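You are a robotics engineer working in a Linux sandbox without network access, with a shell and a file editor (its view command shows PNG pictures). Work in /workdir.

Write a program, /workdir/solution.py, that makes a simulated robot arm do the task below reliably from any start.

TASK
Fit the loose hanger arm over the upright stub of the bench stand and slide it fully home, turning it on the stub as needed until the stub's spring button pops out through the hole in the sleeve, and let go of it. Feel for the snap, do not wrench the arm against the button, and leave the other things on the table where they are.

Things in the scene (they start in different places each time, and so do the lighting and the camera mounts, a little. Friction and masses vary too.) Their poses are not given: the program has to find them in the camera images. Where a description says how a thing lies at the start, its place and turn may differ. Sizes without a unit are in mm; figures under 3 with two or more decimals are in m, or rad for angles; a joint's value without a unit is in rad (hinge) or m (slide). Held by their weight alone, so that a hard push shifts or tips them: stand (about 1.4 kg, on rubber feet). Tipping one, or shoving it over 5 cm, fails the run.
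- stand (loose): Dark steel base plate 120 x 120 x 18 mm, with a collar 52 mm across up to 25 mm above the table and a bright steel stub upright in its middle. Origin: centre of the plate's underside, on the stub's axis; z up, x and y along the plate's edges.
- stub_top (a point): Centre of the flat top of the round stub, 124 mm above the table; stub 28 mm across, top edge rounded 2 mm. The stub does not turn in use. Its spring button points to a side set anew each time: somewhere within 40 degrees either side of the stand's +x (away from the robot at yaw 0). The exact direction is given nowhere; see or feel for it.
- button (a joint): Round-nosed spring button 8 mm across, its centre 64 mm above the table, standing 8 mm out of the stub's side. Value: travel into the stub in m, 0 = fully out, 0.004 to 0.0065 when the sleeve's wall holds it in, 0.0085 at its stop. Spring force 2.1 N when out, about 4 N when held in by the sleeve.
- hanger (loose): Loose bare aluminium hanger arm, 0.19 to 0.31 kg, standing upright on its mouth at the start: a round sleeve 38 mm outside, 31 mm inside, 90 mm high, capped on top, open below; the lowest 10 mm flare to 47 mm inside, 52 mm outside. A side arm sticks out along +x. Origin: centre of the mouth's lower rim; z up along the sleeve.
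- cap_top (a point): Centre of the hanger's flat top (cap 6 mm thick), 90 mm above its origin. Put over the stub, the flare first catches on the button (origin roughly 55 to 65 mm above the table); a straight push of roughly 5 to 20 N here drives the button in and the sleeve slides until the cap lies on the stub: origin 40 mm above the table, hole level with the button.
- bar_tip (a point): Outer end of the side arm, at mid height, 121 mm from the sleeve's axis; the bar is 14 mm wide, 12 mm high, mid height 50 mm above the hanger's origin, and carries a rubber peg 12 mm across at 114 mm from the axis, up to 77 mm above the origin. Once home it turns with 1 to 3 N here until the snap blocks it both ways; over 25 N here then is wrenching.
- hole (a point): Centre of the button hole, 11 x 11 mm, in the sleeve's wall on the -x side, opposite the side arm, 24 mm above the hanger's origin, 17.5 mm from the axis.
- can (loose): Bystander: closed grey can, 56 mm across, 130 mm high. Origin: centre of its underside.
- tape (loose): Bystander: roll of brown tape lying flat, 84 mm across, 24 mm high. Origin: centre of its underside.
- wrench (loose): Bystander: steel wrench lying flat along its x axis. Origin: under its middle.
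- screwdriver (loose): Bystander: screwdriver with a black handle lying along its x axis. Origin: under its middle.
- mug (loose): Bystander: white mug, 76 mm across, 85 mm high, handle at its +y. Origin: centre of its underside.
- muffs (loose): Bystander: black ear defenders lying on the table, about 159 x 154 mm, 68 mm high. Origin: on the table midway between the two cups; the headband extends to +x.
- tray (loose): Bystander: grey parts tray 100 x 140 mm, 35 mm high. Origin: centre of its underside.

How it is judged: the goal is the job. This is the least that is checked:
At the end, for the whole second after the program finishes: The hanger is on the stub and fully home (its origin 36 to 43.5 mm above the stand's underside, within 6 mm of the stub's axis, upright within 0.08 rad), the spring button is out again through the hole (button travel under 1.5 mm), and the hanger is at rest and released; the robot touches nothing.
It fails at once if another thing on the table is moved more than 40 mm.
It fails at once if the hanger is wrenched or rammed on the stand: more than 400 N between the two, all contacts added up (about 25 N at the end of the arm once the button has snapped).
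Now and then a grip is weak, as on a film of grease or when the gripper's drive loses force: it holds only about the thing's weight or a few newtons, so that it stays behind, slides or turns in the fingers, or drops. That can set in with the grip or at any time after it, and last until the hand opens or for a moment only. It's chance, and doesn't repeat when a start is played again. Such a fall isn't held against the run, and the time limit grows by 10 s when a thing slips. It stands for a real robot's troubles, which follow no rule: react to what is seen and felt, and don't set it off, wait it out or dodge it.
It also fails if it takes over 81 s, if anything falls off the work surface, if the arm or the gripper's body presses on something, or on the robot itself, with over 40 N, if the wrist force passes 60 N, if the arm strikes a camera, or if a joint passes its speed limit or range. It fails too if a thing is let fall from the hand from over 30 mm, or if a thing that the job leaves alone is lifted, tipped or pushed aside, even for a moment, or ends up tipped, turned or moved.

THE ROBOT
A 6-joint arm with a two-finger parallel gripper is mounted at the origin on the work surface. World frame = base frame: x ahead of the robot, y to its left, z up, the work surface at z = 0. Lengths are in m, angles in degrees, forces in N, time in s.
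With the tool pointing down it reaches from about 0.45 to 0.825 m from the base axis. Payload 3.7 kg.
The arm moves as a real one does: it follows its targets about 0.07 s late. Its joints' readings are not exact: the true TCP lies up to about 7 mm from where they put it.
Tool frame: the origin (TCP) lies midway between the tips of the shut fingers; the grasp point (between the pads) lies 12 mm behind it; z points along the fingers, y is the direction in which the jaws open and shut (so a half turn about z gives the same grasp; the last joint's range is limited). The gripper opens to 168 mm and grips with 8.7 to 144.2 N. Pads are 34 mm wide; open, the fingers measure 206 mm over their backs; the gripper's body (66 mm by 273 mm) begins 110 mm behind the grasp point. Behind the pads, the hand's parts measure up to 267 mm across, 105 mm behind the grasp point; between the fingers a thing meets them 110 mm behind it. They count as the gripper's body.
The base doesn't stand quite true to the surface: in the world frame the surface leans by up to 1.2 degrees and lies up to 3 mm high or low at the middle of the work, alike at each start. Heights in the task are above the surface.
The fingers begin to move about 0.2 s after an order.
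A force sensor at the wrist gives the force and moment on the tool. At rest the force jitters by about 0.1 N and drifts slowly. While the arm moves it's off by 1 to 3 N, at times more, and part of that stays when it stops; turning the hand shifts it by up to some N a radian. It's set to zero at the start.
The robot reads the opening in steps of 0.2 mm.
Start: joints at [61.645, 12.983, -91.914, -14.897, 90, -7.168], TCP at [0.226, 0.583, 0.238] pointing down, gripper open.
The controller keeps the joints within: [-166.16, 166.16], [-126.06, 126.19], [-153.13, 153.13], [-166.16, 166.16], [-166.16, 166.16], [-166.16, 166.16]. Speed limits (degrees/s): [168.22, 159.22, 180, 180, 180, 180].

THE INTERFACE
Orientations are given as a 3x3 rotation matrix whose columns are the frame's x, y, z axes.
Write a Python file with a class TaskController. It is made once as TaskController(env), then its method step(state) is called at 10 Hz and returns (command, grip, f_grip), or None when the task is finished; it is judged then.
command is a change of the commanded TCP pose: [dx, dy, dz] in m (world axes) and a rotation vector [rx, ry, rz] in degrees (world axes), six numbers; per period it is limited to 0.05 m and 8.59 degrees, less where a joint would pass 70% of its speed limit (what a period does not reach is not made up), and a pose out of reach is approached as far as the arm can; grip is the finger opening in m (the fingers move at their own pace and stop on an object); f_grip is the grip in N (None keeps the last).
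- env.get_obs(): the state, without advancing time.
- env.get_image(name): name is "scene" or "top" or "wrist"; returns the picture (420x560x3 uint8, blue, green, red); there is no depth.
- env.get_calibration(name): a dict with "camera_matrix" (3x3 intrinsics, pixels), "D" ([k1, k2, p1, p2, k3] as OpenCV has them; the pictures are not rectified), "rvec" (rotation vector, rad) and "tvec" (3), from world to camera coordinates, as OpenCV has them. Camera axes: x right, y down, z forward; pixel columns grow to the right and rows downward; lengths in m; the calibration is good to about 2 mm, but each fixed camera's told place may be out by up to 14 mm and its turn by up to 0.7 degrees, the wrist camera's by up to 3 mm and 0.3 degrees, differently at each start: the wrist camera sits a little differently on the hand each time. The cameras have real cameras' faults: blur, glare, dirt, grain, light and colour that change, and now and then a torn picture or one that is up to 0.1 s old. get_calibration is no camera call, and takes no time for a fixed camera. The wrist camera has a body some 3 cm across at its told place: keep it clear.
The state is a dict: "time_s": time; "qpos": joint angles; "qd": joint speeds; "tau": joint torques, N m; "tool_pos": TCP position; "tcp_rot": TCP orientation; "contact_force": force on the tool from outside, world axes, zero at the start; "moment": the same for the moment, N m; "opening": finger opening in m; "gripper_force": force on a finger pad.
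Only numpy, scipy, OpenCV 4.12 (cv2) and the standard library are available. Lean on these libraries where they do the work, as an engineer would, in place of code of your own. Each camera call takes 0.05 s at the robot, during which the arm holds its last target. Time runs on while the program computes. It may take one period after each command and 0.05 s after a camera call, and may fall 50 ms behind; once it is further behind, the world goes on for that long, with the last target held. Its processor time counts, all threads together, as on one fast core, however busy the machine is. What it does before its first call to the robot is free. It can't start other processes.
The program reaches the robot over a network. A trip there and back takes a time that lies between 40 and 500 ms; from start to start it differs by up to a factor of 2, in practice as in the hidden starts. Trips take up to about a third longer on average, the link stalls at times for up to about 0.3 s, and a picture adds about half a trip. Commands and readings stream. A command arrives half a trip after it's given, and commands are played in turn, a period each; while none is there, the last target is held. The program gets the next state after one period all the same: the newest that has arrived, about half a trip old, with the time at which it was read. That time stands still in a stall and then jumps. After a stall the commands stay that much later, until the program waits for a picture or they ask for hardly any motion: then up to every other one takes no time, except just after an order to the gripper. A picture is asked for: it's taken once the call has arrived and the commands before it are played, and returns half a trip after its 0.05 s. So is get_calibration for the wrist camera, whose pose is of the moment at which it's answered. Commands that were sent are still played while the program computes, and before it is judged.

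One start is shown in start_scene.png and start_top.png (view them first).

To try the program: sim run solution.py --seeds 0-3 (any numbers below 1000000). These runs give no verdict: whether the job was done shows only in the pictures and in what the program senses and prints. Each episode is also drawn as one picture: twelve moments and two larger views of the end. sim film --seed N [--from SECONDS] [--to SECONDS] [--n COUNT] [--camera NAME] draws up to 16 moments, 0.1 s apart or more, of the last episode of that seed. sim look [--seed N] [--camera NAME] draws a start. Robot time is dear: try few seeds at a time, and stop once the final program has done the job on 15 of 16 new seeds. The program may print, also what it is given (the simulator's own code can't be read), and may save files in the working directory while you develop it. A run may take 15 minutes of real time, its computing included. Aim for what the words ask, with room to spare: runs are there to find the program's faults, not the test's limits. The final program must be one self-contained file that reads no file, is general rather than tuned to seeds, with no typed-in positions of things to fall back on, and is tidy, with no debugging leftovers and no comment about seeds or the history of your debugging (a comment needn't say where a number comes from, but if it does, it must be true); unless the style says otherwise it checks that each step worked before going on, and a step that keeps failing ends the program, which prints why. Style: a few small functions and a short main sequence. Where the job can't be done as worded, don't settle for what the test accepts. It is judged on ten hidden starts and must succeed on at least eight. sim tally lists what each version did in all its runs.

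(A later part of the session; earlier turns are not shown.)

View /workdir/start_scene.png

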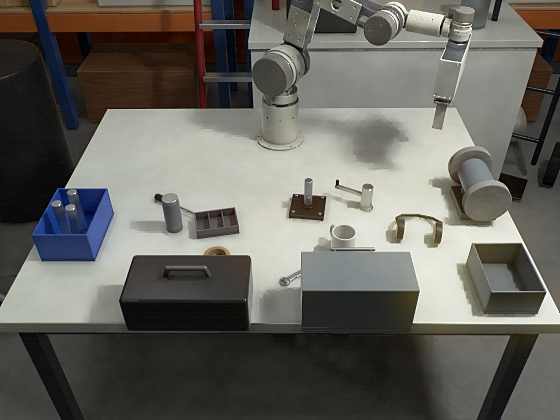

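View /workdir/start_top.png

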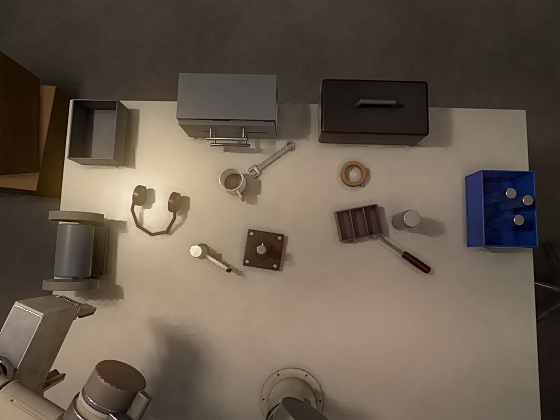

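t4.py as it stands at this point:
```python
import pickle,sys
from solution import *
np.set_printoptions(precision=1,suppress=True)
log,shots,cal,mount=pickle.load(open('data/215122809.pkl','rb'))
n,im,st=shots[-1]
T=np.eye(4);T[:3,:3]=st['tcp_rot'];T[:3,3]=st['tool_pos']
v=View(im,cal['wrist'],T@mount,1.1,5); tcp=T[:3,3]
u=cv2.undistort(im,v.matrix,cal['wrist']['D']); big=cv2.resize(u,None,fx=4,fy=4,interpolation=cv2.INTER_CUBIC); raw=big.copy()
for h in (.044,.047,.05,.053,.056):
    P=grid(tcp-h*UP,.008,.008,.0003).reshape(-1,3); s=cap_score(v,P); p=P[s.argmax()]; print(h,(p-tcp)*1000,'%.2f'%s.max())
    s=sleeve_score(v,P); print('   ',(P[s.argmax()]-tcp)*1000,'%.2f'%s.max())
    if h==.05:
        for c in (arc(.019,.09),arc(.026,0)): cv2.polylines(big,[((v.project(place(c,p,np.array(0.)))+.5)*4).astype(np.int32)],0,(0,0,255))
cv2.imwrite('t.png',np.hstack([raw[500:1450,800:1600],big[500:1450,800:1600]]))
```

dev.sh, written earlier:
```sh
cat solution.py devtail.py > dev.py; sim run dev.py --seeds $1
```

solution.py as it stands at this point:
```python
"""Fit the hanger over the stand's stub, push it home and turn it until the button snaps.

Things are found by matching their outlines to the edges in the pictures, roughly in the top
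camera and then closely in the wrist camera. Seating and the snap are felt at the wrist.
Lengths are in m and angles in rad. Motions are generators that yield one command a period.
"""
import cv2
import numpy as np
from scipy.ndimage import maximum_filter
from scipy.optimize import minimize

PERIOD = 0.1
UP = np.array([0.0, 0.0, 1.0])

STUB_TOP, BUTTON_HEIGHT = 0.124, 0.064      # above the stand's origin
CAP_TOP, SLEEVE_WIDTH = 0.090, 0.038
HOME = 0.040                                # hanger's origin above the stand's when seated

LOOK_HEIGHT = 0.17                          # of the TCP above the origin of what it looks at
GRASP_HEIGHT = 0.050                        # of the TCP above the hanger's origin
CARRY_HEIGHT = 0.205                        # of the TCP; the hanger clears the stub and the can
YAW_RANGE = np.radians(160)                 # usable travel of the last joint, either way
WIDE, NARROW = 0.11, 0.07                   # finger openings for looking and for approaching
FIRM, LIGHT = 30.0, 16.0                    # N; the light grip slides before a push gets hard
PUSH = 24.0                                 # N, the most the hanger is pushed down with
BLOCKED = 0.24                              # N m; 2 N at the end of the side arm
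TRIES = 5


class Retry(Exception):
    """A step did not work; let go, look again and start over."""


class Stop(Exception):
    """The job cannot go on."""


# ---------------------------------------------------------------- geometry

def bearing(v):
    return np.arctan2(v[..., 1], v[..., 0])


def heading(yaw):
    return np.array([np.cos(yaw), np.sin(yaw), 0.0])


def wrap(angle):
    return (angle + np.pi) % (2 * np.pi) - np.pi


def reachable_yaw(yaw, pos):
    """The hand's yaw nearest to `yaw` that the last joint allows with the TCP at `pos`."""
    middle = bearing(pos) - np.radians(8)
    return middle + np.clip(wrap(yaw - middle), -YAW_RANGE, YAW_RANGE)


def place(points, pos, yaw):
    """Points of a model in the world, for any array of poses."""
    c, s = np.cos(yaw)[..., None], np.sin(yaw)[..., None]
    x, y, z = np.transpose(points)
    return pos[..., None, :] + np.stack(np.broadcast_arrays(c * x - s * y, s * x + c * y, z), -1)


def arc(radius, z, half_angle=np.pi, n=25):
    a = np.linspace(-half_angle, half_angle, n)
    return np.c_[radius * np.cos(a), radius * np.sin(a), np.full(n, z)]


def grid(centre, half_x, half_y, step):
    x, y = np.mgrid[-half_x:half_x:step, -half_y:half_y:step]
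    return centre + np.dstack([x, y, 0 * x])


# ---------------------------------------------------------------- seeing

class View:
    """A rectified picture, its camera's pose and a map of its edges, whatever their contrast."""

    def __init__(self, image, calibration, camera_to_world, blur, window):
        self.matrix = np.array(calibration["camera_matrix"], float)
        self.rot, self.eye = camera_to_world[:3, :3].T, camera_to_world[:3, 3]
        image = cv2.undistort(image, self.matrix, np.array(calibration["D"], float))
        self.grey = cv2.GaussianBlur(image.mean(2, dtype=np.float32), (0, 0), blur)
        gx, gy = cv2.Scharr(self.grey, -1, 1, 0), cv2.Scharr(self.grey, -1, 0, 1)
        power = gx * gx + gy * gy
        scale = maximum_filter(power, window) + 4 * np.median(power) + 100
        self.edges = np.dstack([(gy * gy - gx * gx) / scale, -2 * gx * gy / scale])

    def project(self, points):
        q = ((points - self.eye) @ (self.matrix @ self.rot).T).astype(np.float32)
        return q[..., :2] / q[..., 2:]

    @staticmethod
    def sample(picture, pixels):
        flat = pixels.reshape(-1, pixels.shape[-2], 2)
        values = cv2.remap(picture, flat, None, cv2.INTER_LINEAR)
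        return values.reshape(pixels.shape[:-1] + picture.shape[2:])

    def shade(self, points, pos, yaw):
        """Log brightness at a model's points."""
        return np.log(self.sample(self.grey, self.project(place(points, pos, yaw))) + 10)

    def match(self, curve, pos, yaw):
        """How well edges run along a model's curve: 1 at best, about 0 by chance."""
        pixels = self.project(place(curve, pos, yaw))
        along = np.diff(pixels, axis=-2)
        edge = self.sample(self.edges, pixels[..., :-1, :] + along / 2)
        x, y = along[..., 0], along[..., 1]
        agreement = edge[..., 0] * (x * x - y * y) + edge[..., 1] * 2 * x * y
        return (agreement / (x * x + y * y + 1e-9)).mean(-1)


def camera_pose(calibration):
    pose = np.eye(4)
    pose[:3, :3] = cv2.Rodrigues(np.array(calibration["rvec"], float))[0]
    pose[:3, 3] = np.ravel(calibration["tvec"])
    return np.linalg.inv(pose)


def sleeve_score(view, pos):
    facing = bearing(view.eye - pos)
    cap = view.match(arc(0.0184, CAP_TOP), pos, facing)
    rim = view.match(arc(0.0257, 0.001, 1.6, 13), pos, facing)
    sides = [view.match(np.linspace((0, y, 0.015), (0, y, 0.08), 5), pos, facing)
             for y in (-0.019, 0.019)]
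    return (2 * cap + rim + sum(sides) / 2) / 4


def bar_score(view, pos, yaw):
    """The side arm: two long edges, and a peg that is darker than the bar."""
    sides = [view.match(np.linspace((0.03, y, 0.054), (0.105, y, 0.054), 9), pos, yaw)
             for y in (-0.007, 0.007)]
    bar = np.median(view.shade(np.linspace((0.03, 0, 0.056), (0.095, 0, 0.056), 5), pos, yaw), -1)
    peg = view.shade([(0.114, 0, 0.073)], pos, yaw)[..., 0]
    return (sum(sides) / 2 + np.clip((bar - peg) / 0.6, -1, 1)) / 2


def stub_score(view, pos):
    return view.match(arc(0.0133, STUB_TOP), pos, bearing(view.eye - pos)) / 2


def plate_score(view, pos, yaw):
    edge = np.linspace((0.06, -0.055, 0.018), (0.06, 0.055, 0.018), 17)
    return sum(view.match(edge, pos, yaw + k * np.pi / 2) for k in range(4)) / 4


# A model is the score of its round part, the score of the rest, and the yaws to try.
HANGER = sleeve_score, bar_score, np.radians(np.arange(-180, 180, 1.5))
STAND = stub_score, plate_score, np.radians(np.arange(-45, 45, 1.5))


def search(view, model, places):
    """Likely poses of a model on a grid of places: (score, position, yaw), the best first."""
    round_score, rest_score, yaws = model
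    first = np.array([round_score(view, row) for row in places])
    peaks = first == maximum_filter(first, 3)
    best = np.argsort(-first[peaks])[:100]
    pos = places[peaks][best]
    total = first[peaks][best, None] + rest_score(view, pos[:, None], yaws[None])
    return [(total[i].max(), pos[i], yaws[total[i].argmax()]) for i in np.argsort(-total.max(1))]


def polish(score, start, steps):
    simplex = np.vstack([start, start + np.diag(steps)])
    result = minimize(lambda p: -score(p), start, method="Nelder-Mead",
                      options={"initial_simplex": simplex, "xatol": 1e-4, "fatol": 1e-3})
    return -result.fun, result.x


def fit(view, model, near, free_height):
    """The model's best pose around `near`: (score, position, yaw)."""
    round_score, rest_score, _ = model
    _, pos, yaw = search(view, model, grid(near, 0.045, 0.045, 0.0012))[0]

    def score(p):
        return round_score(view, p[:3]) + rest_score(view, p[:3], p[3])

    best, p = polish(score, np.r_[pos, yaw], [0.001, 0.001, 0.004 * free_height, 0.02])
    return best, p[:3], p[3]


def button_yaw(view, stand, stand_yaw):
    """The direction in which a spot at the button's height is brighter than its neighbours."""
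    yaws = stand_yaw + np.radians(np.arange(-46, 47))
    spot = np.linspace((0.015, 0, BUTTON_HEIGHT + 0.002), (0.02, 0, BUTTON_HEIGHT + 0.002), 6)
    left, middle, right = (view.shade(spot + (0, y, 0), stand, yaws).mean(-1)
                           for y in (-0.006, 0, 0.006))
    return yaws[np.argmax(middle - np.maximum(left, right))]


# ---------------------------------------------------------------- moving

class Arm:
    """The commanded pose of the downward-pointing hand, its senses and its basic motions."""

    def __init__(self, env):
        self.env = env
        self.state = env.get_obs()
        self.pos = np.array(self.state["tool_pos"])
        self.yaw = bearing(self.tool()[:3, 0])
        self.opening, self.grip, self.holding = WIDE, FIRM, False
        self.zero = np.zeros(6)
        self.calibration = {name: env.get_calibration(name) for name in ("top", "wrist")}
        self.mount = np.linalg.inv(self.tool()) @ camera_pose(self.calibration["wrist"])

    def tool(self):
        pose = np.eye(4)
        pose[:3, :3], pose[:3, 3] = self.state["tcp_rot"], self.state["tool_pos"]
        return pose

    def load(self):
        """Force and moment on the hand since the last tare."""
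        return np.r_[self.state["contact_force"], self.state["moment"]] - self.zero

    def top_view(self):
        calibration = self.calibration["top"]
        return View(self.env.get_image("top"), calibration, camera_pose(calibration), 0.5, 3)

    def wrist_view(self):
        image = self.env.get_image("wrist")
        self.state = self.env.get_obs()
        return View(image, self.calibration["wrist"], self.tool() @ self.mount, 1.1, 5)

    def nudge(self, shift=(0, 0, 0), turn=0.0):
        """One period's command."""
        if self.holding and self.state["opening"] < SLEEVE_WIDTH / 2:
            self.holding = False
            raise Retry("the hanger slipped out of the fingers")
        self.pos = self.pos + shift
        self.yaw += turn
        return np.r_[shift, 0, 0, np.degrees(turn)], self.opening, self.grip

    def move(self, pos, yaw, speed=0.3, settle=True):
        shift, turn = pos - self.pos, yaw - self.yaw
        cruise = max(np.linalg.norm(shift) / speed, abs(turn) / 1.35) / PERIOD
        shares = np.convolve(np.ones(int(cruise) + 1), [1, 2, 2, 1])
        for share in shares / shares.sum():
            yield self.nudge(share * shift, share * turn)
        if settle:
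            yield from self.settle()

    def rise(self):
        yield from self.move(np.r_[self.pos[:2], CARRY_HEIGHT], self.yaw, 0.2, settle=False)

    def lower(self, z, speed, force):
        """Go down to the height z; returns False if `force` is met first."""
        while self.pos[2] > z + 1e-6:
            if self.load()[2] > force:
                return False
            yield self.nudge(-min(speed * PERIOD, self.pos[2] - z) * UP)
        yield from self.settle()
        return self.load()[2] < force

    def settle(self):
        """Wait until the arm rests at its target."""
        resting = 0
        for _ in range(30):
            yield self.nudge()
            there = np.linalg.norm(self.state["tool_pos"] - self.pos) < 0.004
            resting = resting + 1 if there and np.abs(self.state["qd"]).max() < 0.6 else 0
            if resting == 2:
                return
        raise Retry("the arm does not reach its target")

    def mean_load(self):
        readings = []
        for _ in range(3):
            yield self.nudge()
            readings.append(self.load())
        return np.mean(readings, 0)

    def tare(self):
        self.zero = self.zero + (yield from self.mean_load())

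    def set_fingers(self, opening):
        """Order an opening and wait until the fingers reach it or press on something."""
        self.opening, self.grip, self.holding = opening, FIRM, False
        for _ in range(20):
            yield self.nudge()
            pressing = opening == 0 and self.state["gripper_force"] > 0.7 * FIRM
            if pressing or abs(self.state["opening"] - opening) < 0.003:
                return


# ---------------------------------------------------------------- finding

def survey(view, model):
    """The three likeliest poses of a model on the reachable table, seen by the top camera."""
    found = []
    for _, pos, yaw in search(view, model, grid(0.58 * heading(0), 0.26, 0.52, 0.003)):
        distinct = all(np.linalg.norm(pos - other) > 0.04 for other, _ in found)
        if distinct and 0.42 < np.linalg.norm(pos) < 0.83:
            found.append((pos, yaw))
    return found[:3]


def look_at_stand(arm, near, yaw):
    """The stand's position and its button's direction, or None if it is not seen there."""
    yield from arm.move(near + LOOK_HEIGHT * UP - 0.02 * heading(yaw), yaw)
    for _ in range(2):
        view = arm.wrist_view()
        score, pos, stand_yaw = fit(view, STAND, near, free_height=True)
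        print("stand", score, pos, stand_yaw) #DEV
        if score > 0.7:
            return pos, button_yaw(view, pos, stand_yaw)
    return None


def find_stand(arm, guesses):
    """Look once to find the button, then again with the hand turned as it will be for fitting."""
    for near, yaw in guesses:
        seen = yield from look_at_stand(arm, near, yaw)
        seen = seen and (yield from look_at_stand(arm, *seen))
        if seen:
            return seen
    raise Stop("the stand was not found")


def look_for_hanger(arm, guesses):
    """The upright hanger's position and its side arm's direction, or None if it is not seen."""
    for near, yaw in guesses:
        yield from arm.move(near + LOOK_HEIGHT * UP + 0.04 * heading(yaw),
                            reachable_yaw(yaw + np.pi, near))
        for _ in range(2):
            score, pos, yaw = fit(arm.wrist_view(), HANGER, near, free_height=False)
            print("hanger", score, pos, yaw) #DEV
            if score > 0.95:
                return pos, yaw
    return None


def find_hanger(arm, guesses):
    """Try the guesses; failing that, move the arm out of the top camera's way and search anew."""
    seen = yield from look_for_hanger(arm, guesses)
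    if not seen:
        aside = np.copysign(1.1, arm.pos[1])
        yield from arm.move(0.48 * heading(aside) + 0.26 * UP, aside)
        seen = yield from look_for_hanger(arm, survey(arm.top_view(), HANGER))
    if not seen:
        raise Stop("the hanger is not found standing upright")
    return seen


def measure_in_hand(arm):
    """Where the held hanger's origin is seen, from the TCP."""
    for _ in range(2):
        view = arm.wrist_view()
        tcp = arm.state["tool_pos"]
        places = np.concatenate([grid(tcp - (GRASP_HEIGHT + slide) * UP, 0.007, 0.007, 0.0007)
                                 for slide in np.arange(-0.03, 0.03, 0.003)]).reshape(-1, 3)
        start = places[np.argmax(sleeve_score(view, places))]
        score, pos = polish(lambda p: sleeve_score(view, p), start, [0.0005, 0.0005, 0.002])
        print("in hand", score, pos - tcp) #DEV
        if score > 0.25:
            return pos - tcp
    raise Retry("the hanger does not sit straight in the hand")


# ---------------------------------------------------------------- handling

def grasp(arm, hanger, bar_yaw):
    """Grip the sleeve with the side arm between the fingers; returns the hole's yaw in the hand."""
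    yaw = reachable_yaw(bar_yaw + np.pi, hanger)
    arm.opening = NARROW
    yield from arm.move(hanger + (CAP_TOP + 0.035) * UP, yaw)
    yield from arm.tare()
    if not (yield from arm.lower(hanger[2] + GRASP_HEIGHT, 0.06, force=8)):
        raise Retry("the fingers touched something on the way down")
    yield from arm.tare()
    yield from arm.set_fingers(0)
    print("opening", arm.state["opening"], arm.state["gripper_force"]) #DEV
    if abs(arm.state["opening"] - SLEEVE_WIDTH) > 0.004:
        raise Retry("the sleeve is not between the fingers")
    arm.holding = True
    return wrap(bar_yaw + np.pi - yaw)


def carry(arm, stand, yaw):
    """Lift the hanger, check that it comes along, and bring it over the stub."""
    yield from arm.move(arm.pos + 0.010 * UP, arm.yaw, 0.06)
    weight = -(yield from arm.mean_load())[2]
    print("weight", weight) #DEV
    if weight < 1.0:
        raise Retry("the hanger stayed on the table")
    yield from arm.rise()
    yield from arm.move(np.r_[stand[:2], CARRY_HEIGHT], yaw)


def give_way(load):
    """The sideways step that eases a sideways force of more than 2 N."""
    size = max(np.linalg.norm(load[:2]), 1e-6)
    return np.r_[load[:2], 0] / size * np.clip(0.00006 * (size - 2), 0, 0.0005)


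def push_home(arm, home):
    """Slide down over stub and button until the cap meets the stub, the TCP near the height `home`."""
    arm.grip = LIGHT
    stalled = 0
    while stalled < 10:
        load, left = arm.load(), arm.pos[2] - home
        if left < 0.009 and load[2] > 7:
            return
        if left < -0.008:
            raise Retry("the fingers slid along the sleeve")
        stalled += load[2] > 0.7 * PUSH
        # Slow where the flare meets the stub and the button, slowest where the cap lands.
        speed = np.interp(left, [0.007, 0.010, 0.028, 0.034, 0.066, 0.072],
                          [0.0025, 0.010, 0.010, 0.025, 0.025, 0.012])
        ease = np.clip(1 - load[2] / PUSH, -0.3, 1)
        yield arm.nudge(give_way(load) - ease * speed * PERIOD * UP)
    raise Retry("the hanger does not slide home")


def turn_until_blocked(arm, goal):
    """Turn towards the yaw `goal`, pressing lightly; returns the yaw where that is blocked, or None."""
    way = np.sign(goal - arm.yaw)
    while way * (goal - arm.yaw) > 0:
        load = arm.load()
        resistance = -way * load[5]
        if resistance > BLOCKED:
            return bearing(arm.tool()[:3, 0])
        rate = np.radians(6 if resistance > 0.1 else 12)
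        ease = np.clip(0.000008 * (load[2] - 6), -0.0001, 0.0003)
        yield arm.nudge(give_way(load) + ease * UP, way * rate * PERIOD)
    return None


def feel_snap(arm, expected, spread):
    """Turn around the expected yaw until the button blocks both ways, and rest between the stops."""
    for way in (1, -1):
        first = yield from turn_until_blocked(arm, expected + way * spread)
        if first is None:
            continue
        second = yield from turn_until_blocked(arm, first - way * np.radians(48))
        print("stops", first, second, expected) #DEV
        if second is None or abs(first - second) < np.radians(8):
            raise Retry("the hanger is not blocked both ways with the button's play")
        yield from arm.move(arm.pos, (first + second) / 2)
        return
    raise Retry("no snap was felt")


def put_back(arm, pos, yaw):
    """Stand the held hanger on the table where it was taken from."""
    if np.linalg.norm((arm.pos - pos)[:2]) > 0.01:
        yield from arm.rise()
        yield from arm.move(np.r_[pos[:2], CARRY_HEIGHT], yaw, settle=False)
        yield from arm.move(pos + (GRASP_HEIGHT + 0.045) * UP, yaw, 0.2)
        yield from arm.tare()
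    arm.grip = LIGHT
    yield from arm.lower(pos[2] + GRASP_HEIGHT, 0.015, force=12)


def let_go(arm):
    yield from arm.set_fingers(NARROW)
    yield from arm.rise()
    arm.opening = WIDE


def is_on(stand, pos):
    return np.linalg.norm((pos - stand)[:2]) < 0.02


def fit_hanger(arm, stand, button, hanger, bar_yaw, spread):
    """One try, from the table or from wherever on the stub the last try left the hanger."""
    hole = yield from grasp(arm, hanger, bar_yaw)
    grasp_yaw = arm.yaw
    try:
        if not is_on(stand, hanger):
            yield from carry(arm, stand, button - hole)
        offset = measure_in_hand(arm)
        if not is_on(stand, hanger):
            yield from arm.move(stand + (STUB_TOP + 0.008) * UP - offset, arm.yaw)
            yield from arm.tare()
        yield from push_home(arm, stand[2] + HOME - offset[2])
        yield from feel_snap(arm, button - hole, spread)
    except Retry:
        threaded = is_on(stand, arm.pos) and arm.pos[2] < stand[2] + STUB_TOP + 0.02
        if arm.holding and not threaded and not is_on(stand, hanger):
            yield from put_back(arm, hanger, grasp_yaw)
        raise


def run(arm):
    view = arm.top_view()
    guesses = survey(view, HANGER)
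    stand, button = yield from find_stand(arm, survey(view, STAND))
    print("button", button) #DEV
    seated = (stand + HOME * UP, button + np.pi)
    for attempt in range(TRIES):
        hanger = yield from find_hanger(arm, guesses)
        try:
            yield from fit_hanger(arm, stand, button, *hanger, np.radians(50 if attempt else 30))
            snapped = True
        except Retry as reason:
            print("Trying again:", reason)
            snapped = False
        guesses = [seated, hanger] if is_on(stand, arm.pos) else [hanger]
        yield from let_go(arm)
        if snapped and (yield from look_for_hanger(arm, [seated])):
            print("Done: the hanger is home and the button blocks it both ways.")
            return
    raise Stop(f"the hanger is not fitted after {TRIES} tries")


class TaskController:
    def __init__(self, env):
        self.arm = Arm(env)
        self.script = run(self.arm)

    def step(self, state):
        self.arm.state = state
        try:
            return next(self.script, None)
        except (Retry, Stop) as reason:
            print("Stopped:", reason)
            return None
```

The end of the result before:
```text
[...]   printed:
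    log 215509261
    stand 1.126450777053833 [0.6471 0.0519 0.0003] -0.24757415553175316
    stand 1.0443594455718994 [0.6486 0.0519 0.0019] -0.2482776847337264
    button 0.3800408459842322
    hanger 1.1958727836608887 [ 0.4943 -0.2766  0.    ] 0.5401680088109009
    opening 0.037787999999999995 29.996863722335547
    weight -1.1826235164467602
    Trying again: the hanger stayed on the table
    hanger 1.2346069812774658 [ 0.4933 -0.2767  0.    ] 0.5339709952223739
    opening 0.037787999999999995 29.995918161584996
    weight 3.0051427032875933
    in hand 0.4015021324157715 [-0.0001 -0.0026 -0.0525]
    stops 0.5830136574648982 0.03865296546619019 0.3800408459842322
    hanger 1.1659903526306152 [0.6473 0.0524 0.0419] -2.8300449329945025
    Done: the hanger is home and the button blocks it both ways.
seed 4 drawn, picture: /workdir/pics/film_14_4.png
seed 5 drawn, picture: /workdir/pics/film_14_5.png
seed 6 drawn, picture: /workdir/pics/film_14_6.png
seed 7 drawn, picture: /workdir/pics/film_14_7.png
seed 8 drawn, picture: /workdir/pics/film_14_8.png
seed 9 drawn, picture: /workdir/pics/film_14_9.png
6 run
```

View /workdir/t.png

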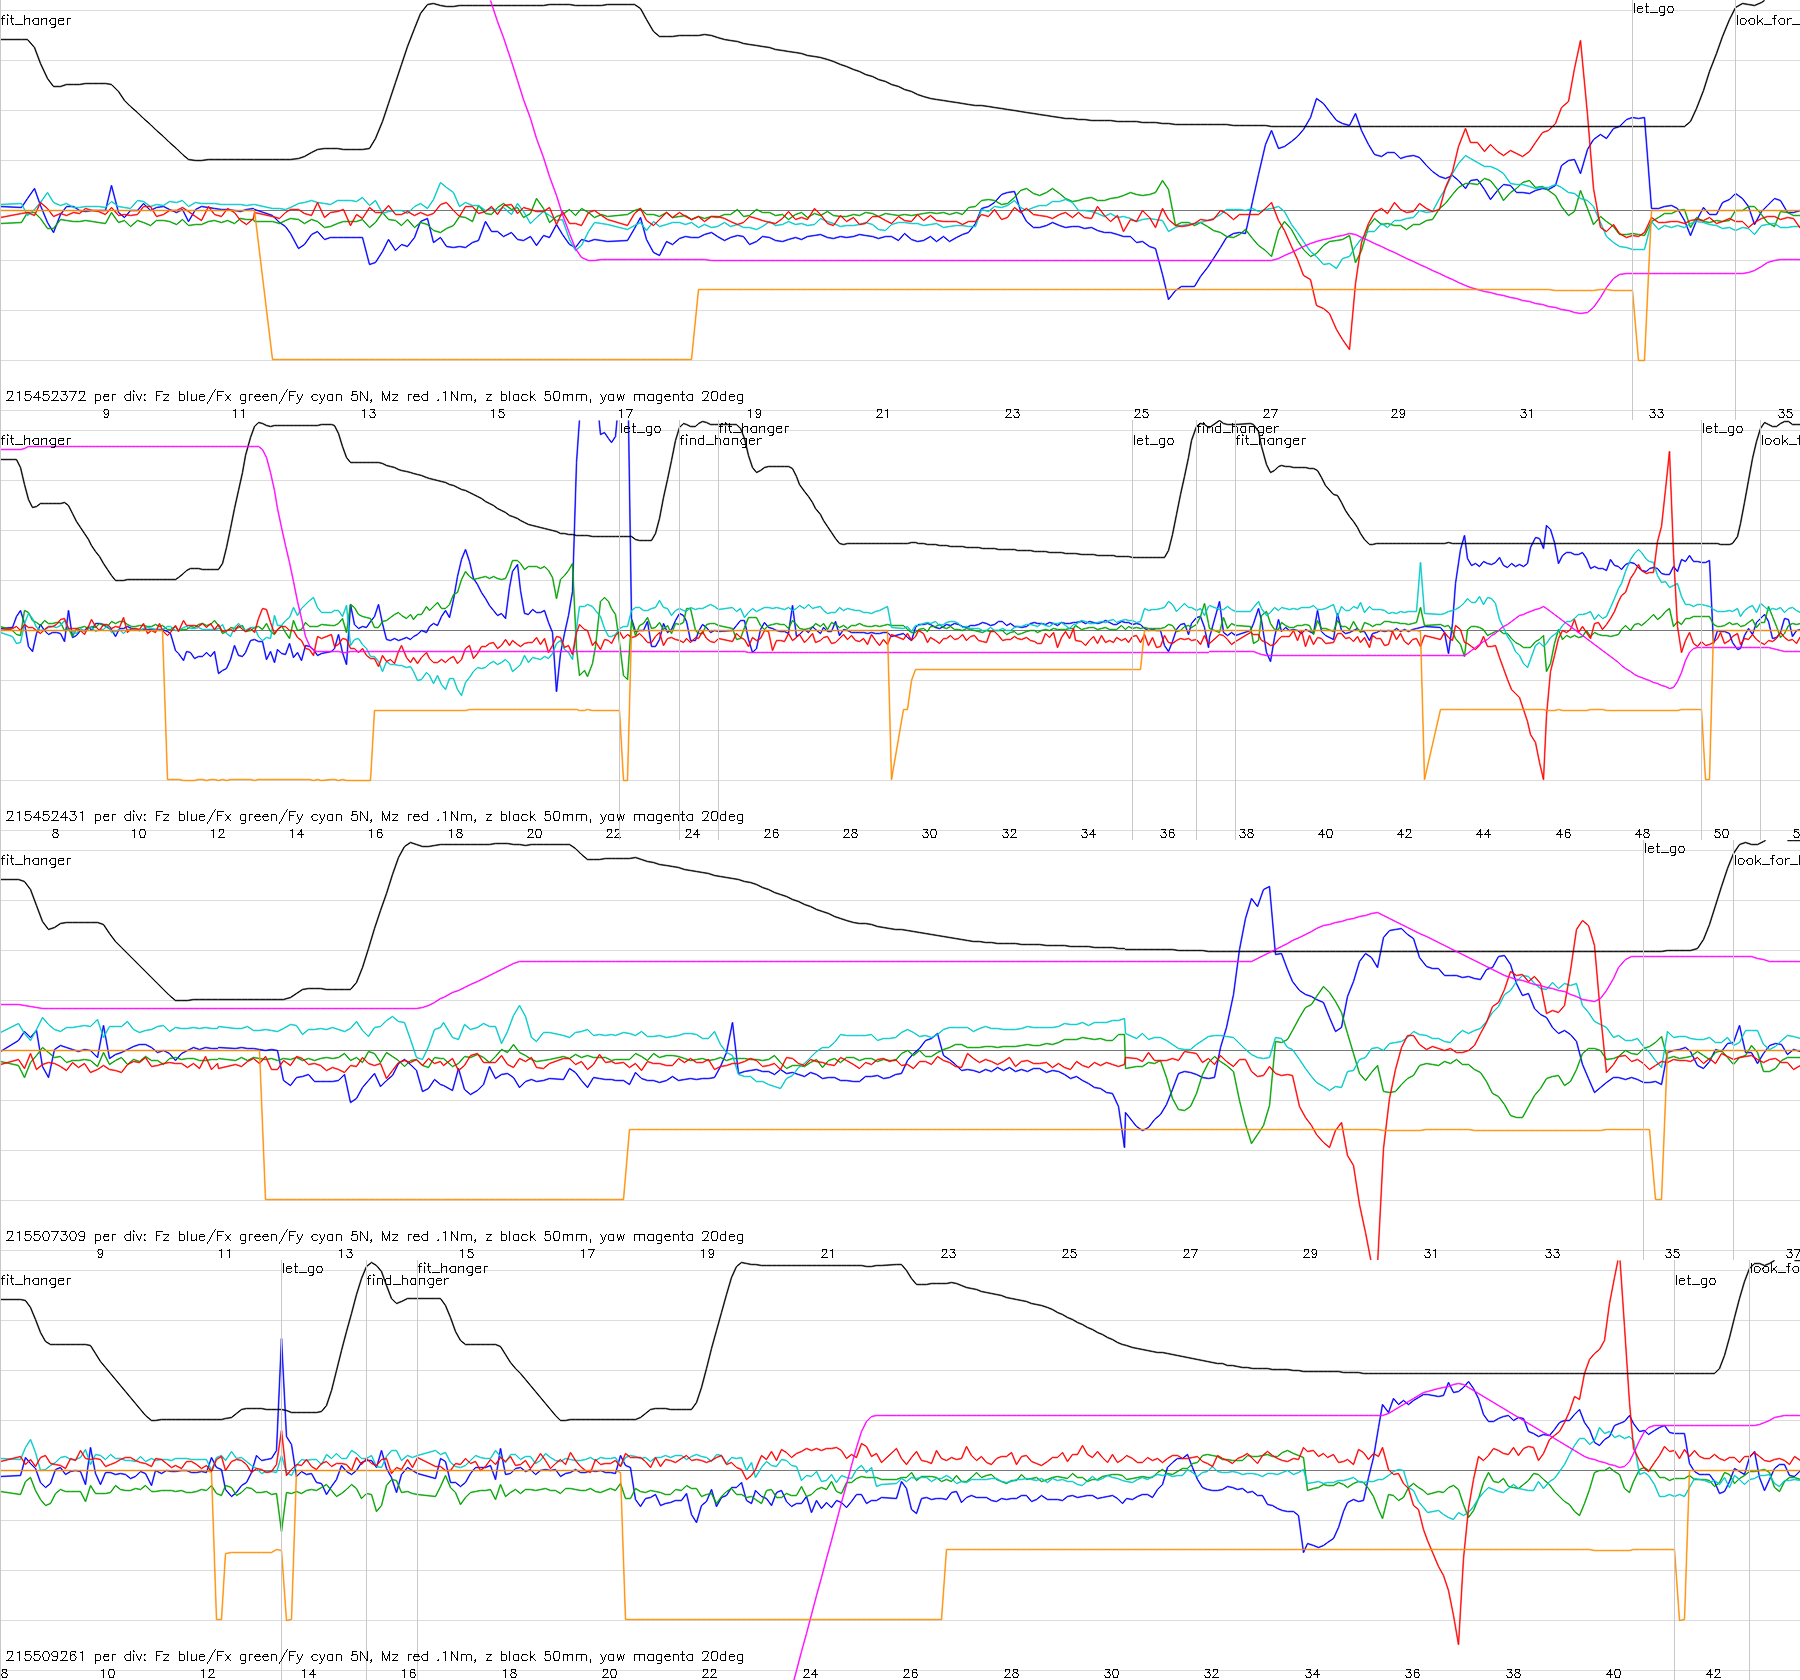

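```bash
cd /workdir; cat > t4.py <<'E'
import pickle,sys,glob
from solution import *
np.set_printoptions(precision=1,suppress=True)
out=[]
for f in sorted(glob.glob('data/2*.pkl')):
  log,shots,cal,mount=pickle.load(open(f,'rb'))
  for n,im,st in shots:
    if n!='wrist' or abs(st['opening']-.038)>.003: continue
    T=np.eye(4);T[:3,:3]=st['tcp_rot'];T[:3,3]=st['tool_pos']
    v=View(im,cal['wrist'],T@mount,1.1,5); tcp=T[:3,3]
    u=cv2.undistort(im,v.matrix,cal['wrist']['D']); big=cv2.resize(u,None,fx=2,fy=2,interpolation=cv2.INTER_CUBIC)
    P=np.concatenate([grid(tcp-(.05+s)*UP,.007,.007,.0007) for s in np.arange(-.03,.03,.003)]).reshape(-1,3)
    sc,p=polish(lambda p:sleeve_score(v,p),P[sleeve_score(v,P).argmax()],[.0005,.0005,.002]); print(f,'%.2f'%sc,T[:3,:3].T@(p-tcp)*1000)
    for c in (arc(.0184,.09),arc(.0257,0,1.6)):
        for q in (v.project(place(c,p,bearing(v.eye-p)))+.5)*2: cv2.circle(big,tuple(q.astype(int).tolist()),1,(0,0,255),-1)
    out.append(big[320:720,440:740])
while len(out)%6: out.append(out[0]*0)
cv2.imwrite('t.png',np.vstack([np.hstack(out[i:i+6]) for i in range(0,len(out),6)]))
E
python3 t4.py
```

View /workdir/t.png

```text
data/215122809.pkl 0.39 [ 3.1  0.7 39.1]
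data/215243854.pkl 0.47 [-0.3 -0.8 42.5]
data/215243878.pkl 0.42 [ 0.5  0.9 50.3]
data/215244002.pkl 0.48 [ 1.1  1.6 45. ]
data/215452308.pkl 0.50 [ 0.9  1.9 44.2]
data/215452329.pkl 0.49 [ 0.8  1.8 41. ]
data/215452372.pkl 0.40 [ 3.5 -0.9 40.3]
data/215452431.pkl 0.28 [ 6.5  1.9 38.5]
data/215452431.pkl 0.44 [ 1.4  0.6 43.9]
data/215452431.pkl 0.48 [ 3.5  0.5 44.2]
data/215507309.pkl 0.37 [-1.4  0.7 58.3]
data/215509261.pkl 0.40 [-1.   2.4 52.5]
```

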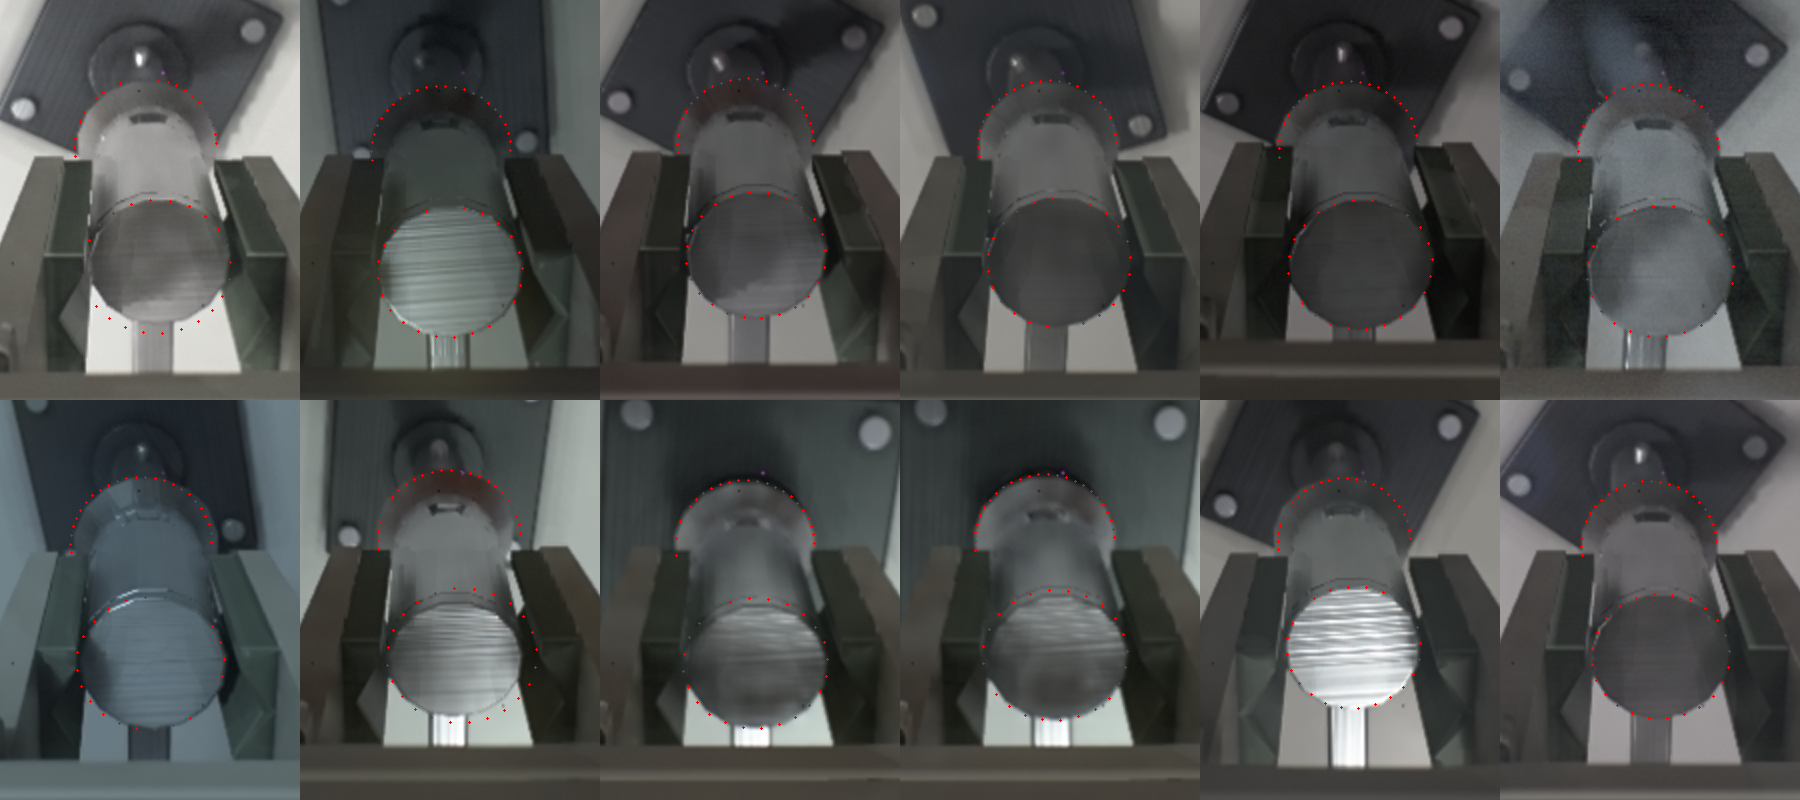

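```bash
cd /workdir; python3 - <<'E'
s=open('solution.py').read()
a=s.index('def sleeve_score'); b=s.index('def bar_score')
s=s[:a]+'''def cap_score(view, pos):
    return view.match(arc(0.0184, CAP_TOP), pos, bearing(view.eye - pos))


def mouth_score(view, pos):
    return view.match(arc(0.0257, 0.001, 1.6, 13), pos, bearing(view.eye - pos))


def sleeve_score(view, pos):
    sides = [view.match(np.linspace((0, y, 0.015), (0, y, 0.08), 5), pos, bearing(view.eye - pos))
             for y in (-0.019, 0.019)]
    return (2 * cap_score(view, pos) + mouth_score(view, pos) + sum(sides) / 2) / 4


'''+s[b:]
a=s.index('def measure_in_hand'); b=s.index('# ---------------------------------------------------------------- handling')
s=s[:a]+'''def measure_in_hand(arm):
    """The held hanger's origin from the TCP; cap and mouth are fitted apart, since it may lean."""
    for _ in range(2):
        view = arm.wrist_view()
        tcp = arm.state["tool_pos"]
        levels = [tcp - below * UP for below in GRASP_HEIGHT + np.arange(-0.03, 0.03, 0.001)]
        cap_fit, cap = best_place(view, cap_score, [grid(p, 0.006, 0.006, 0.0005) for p in levels])
        mouth_fit, mouth = best_place(view, mouth_score, [grid(cap, 0.012, 0.012, 0.0005)])
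        print("in hand %.2f %.2f" % (cap_fit, mouth_fit), cap - tcp, mouth - cap) #DEV
        if cap_fit > 0.25 and mouth_fit > 0.25:
            return (cap + mouth) / 2 - tcp
    raise Retry("the hanger does not sit straight in the hand")


'''+s[b:]
s=s.replace('''def polish(''','''def best_place(view, score, grids):
    places = np.reshape(grids, (len(grids), -1, 3))
    scores = np.array([score(view, level) for level in places])
    return scores.max(), places.reshape(-1, 3)[scores.argmax()]


def polish(''')
open('solution.py','w').write(s)
t=open('t4.py').read()
a=t.index('    P=np.conc'); b=t.index('    out.append(big')
t=t[:a]+'''    import time; t0=time.process_time()
    s1,cap=best_place(v,cap_score,[grid(tcp-b*UP,.006,.006,.0005) for b in .05+np.arange(-.03,.03,.001)])
    s2,mo=best_place(v,mouth_score,[grid(cap,.012,.012,.0005)]); R=T[:3,:3].T
    home=[l[0]['tool_pos'] for l in log if 'feel_snap' in l[3] and l[0]['time_s']>st['time_s']]
    print(f,'%.2f %.2f'%(s1,s2),R@(cap-tcp)*1000,R@(mo-cap)*1000,np.mean(home,0)*1000,'%.2f'%(time.process_time()-t0))
    for c,p in ((arc(.0184,.09),cap),(arc(.0257,0,1.6),mo)):
        for q in (v.project(place(c,p,bearing(v.eye-p)))+.5)*2: cv2.circle(big,tuple(q.astype(int).tolist()),1,(0,0,255),-1)
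'''+t[b:]
open('t4.py','w').write(t)
E
OMP_NUM_THREADS=1 python3 t4.py
```

View /workdir/t.png

```text
data/215122809.pkl 0.48 0.41 [-2.4  2.1 52. ] [ 2.2 -1.1 -0. ] [593.5  36.7  92.6] 0.07
data/215243854.pkl 0.57 0.40 [-1.2 -0.7 44. ] [ 1.  -0.2  0. ] [574.7  -8.6  83.1] 0.08
data/215243878.pkl 0.54 0.36 [ 0.6  0.9 50. ] [ 0.3 -0.4 -0. ] [ 657.  -134.6   91.1] 0.08
data/215244002.pkl 0.55 0.61 [ 1.1  1.8 45. ] [0. 0. 0.] [512.  -19.8  85.9] 0.08
data/215452308.pkl 0.63 0.52 [ 0.9  1.9 44. ] [-8.3 -5.1  0. ] [569.7 -90.7  83.3] 0.08
data/215452329.pkl 0.59 0.41 [ 0.7  1.7 41. ] [-12.2   4.3   0. ] [479.2  20.6  85.4] 0.08
data/215452372.pkl 0.55 0.60 [ 1.1  0.1 44. ] [ 2.4  0.7 -0. ] [611.5  44.1  83.9] 0.08
data/215452431.pkl 0.43 0.40 [-5.8  1.4 60. ] [-2.4  3.9  0. ] [571.6 -33.6  86.7] 0.08
data/215452431.pkl 0.61 0.65 [-5.3  1.8 54. ] [ 4.3 -1.7  0. ] [571.6 -33.6  86.7] 0.08
data/215452431.pkl 0.60 0.60 [-2.8  1.5 54. ] [ 3.8 -1.2  0. ] [571.6 -33.6  86.7] 0.08
data/215507309.pkl 0.61 0.37 [-2.4  0.8 60. ] [ 1.9 -1.8  0. ] [586.   65.8  98.3] 0.08
data/215509261.pkl 0.51 0.42 [-2.   2.4 54. ] [-10.7   3.8   0. ] [648.9  54.5  96.4] 0.08
```

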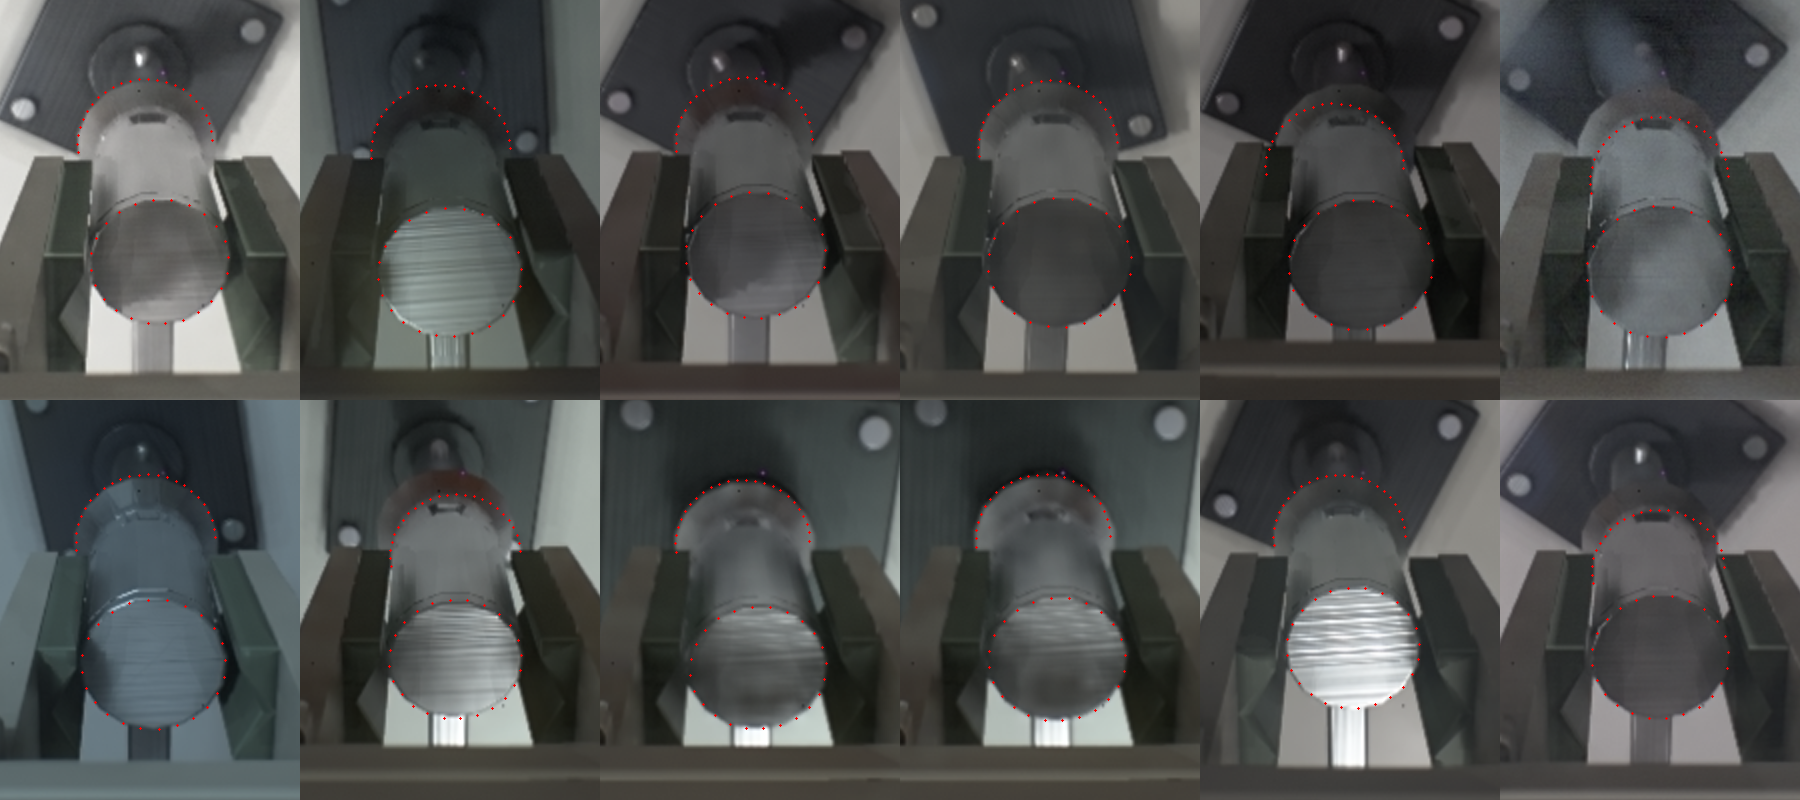

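```bash
cd /workdir; python3 - <<'E'
s=open('solution.py').read()
s=s.replace('''        mouth_fit, mouth = best_place(view, mouth_score, [grid(cap, 0.012, 0.012, 0.0005)])
''','''        sag = cap + 0.002 * heading(arm.yaw)    # the side arm's weight swings the mouth this way
        mouth_fit, mouth = best_place(view, mouth_score, [grid(sag, 0.0035, 0.0035, 0.0005)])
''').replace('cap_fit > 0.25 and mouth_fit > 0.25','cap_fit > 0.3 and mouth_fit > 0.15')
s=s.replace('''    raise Retry("the hanger does not slide home")
''','''    if left > 0.015:
        raise Retry("the hanger does not slide home")
''')
a=s.index('def put_back'); b=s.index('def let_go')
s=s[:a]+'''def put_back(arm, pos, yaw):
    """Stand the held hanger on the table where it was taken from."""
    yield from arm.rise()
    yield from arm.move(np.r_[pos[:2], CARRY_HEIGHT], yaw, settle=False)
    yield from arm.move(pos + (GRASP_HEIGHT + 0.045) * UP, yaw, 0.2)
    yield from arm.tare()
    arm.grip = LIGHT
    yield from arm.lower(pos[2] + GRASP_HEIGHT - 0.01, 0.015, force=10)


'''+s[b:]
s=s.replace('''        threaded = is_on(stand, arm.pos) and arm.pos[2] < stand[2] + STUB_TOP + 0.02
        if arm.holding and not threaded and not is_on(stand, hanger):
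''','''        if arm.holding and arm.pos[2] > stand[2] + STUB_TOP + 0.015:
''')
s=s.replace('''        if not is_on(stand, hanger):
            yield from arm.move(stand + (STUB_TOP + 0.008) * UP - offset, arm.yaw)
            yield from arm.tare()
''','''        if not is_on(stand, hanger):
            yield from arm.move(stand + (STUB_TOP + 0.008) * UP - offset, arm.yaw, settle=False)
''').replace('''    yield from arm.move(np.r_[stand[:2], CARRY_HEIGHT], yaw)
''','''    yield from arm.move(np.r_[stand[:2], CARRY_HEIGHT], yaw)
    yield from arm.tare()
''')
open('solution.py','w').write(s)
E
sh dev.sh 10-21 | grep -v -e '  stand' -e opening -e drawn -e printed
```

```text
seed 10: ran (38.71 s, 0.85 s of it while the program computed)
  peaks (forces smoothed over 0.04 s; joint_speed as a share of its limit): {'wrist_N': 13.14, 'joint_speed': 0.34}
    log 215695790
    button -0.225104102429086
    hanger 1.2311687469482422 [ 0.4551 -0.3301  0.    ] -0.027927020175165126
    weight 2.4377789494216895
    in hand 0.48 0.17 [-0.004  0.002 -0.059] [ 0.0009 -0.0029  0.    ]
    stops 0.054132878432141374 -0.4842322268930092 -0.225104102429086
    hanger 1.3671236038208008 [ 0.5952 -0.0081  0.0373] 2.9420164833631133
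    Done: the hanger is home and the button blocks it both ways.
seed 11: ran (35.85 s, 0.64 s of it while the program computed)
  peaks (forces smoothed over 0.04 s; joint_speed as a share of its limit): {'wrist_N': 10.17, 'joint_speed': 0.43}
    log 215695801
    button -0.816369685988438
    hanger 1.3267974853515625 [ 0.6017 -0.314   0.    ] 1.9127072969768986
    weight 3.2009336074160797
    in hand 0.46 0.33 [-0.0015 -0.0015 -0.055 ] [-0.0001  0.0005  0.    ]
    stops -0.445384568050328 -0.9996629994536781 -0.816369685988438
    hanger 1.3413670063018799 [ 0.4497 -0.0872  0.0381] 2.389884429618759
    Done: the hanger is home and the button blocks it both ways.
seed 12: ran (37.17 s, 0.72 s of it while the program computed)
  peaks (forces smoothed over 0.04 s; joint_speed as a share of its limit): {'wrist_N': 10.89, 'joint_speed': 0.42}
    log 215695920
    button 0.6261363857513951
    hanger 1.3491151332855225 [ 0.4541 -0.2543  0.    ] 1.517695458902892
    weight 2.173669675148354
    in hand 0.58 0.35 [ 0.     -0.0005 -0.052 ] [ 0.0001 -0.0003  0.    ]
    stops 0.9735803900733649 0.42426560531723867 0.6261363857513951
    hanger 1.1625094413757324 [ 0.6569 -0.0047  0.0408] -2.449254369074545
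    Done: the hanger is home and the button blocks it both ways.
seed 13: ran (39.09 s, 0.75 s of it while the program computed)
  peaks (forces smoothed over 0.04 s; joint_speed as a share of its limit): {'wrist_N': 13.75, 'joint_speed': 0.41}
    log 215695791
    button 0.6265064643601953
    hanger 1.312847375869751 [ 0.4248 -0.2968  0.    ] 1.5919938557350135
    weight 1.8473454510150435
    in hand 0.58 0.56 [-0.0015 -0.005  -0.059 ] [0.0016 0.0017 0.    ]
    stops 0.8832825586859966 0.341382655458636 0.6265064643601971
    hanger 1.2341949939727783 [ 0.6747 -0.0187  0.0407] -2.5851983451920058
    Done: the hanger is home and the button blocks it both ways.
seed 14: ran (37.18 s, 0.82 s of it while the program computed)
  peaks (forces smoothed over 0.04 s; joint_speed as a share of its limit): {'wrist_N': 12.97, 'joint_speed': 0.51}
    log 215752998
    button 0.32949722858421393
    hanger 1.2717006206512451 [0.4889 0.3119 0.    ] 1.0527019602276846
    weight 2.9921503616776497
    in hand 0.46 0.49 [-0.001 -0.002 -0.047] [0.0014 0.0006 0.    ]
    stops 0.6495174360944853 0.11313458651233135 0.32949722858421393
    hanger 1.396917462348938 [0.6639 0.0934 0.04  ] -2.7614176741233862
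    Done: the hanger is home and the button blocks it both ways.
seed 15: ran (36.38 s, 0.82 s of it while the program computed)
  peaks (forces smoothed over 0.04 s; joint_speed as a share of its limit): {'wrist_N': 10.52, 'joint_speed': 0.32}
    log 215753186
    button -0.1694589846500874
    hanger 1.1599698066711426 [ 0.5193 -0.3878  0.    ] 0.5551146151791395
    weight 2.30271384581066
    in hand 0.52 0.63 [-0.0005  0.002  -0.054 ] [ 0.0005 -0.0008  0.    ]
    stops 0.1520067084179693 -0.3779061813626524 -0.1694589846500874
    hanger 1.4105035066604614 [0.5238 0.0898 0.0422] 3.0298124871793073
    Done: the hanger is home and the button blocks it both ways.
seed 16: ran (35.02 s, 0.88 s of it while the program computed)
  peaks (forces smoothed over 0.04 s; joint_speed as a share of its limit): {'wrist_N': 10.0, 'joint_speed': 0.53}
    log 215754498
    button 0.0011139257977972744
    hanger 1.4134511947631836 [0.4622 0.2796 0.    ] 2.3447739108103454
    weight 3.4203052096787534
    in hand 0.57 0.64 [ 0.    -0.001 -0.043] [-0.     0.001  0.   ]
    stops 0.3389584698382286 -0.2232350074896364 0.0011139257977972744
    hanger 1.2913316488265991 [0.5082 0.0973 0.0425] -3.099845377674421
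    Done: the hanger is home and the button blocks it both ways.
seed 17: ran (36.15 s, 0.89 s of it while the program computed)
  peaks (forces smoothed over 0.04 s; joint_speed as a share of its limit): {'wrist_N': 10.96, 'joint_speed': 0.58}
    log 215756577
    button -0.3785401995613189
    hanger 1.2070308923721313 [0.4352 0.3094 0.    ] 1.1730816135349718
    weight 2.3720959690570314
    in hand 0.50 0.17 [ 0.0015 -0.001  -0.043 ] [-0.0011  0.0003  0.    ]
    stops -0.1136101324318606 -0.6456322228050353 -0.3785401995613189
    hanger 1.2337346076965332 [ 0.5094 -0.062   0.0405] 2.764782318526268
    Done: the hanger is home and the button blocks it both ways.
seed 18: ran (37.43 s, 0.82 s of it while the program computed)
  peaks (forces smoothed over 0.04 s; joint_speed as a share of its limit): {'wrist_N': 12.64, 'joint_speed': 0.57}
    log 215800724
    button 0.346425876902862
    hanger 1.2405295372009277 [0.4846 0.2941 0.    ] 1.2157097150794838
    weight 2.162034329575395
    in hand 0.57 0.34 [-0.0035 -0.0025 -0.043 ] [-0.0001 -0.0008  0.    ]
    stops 0.6436868907178753 0.09284704835671191 0.346425876902862
    hanger 1.0298211574554443 [ 0.5204 -0.0478  0.0407] -2.781427774927629
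    Done: the hanger is home and the button blocks it both ways.
seed 19: ran (32.89 s, 1.03 s of it while the program computed)
  peaks (forces smoothed over 0.04 s; joint_speed as a share of its limit): {'wrist_N': 10.88, 'joint_speed': 0.31}
    log 215801022
    button -0.5767415517572865
    hanger 1.2771927118301392 [0.4789 0.2654 0.    ] 2.6780445809988733
    weight 2.679433603618525
    in hand 0.60 0.74 [ 0.0005  0.     -0.043 ] [0.0002 0.0009 0.    ]
    stops -0.24438816472518218 -0.7945273164264008 -0.5767415517572865
    hanger 1.428731918334961 [0.4868 0.1236 0.0412] 2.6126207180394196
    Done: the hanger is home and the button blocks it both ways.
seed 20: ran (34.69 s, 0.86 s of it while the program computed)
  peaks (forces smoothed over 0.04 s; joint_speed as a share of its limit): {'wrist_N': 9.57, 'joint_speed': 0.32}
    log 215803582
    button -0.20281127965655174
    hanger 1.3000247478485107 [0.5338 0.3671 0.    ] 2.5019808946730837
    weight 2.7592991459621685
    in hand 0.49 0.47 [ 0.0015 -0.002  -0.041 ] [-0.      0.0016  0.    ]
    stops 0.15995544419265267 -0.3790768998599305 -0.20281127965655174
    hanger 1.1805833578109741 [0.4826 0.1052 0.0429] 3.0201883400281995
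    Done: the hanger is home and the button blocks it both ways.
seed 21: ran (36.87 s, 0.8 s of it while the program computed)
  peaks (forces smoothed over 0.04 s; joint_speed as a share of its limit): {'wrist_N': 10.13, 'joint_speed': 0.58}
    log 215803707
    button -0.04626374170479214
    hanger 1.4081053733825684 [ 0.5012 -0.28    0.    ] -1.4624295059625962
    weight 2.5402425035353238
    in hand 0.47 0.52 [-0.0035 -0.001  -0.058 ] [0.002  0.0009 0.    ]
    stops 0.21176613944392614 -0.32777272428180093 -0.04626374170479214
    hanger 1.3318140506744385 [0.5589 0.0361 0.0423] 3.066083739991964
    Done: the hanger is home and the button blocks it both ways.
12 run
```

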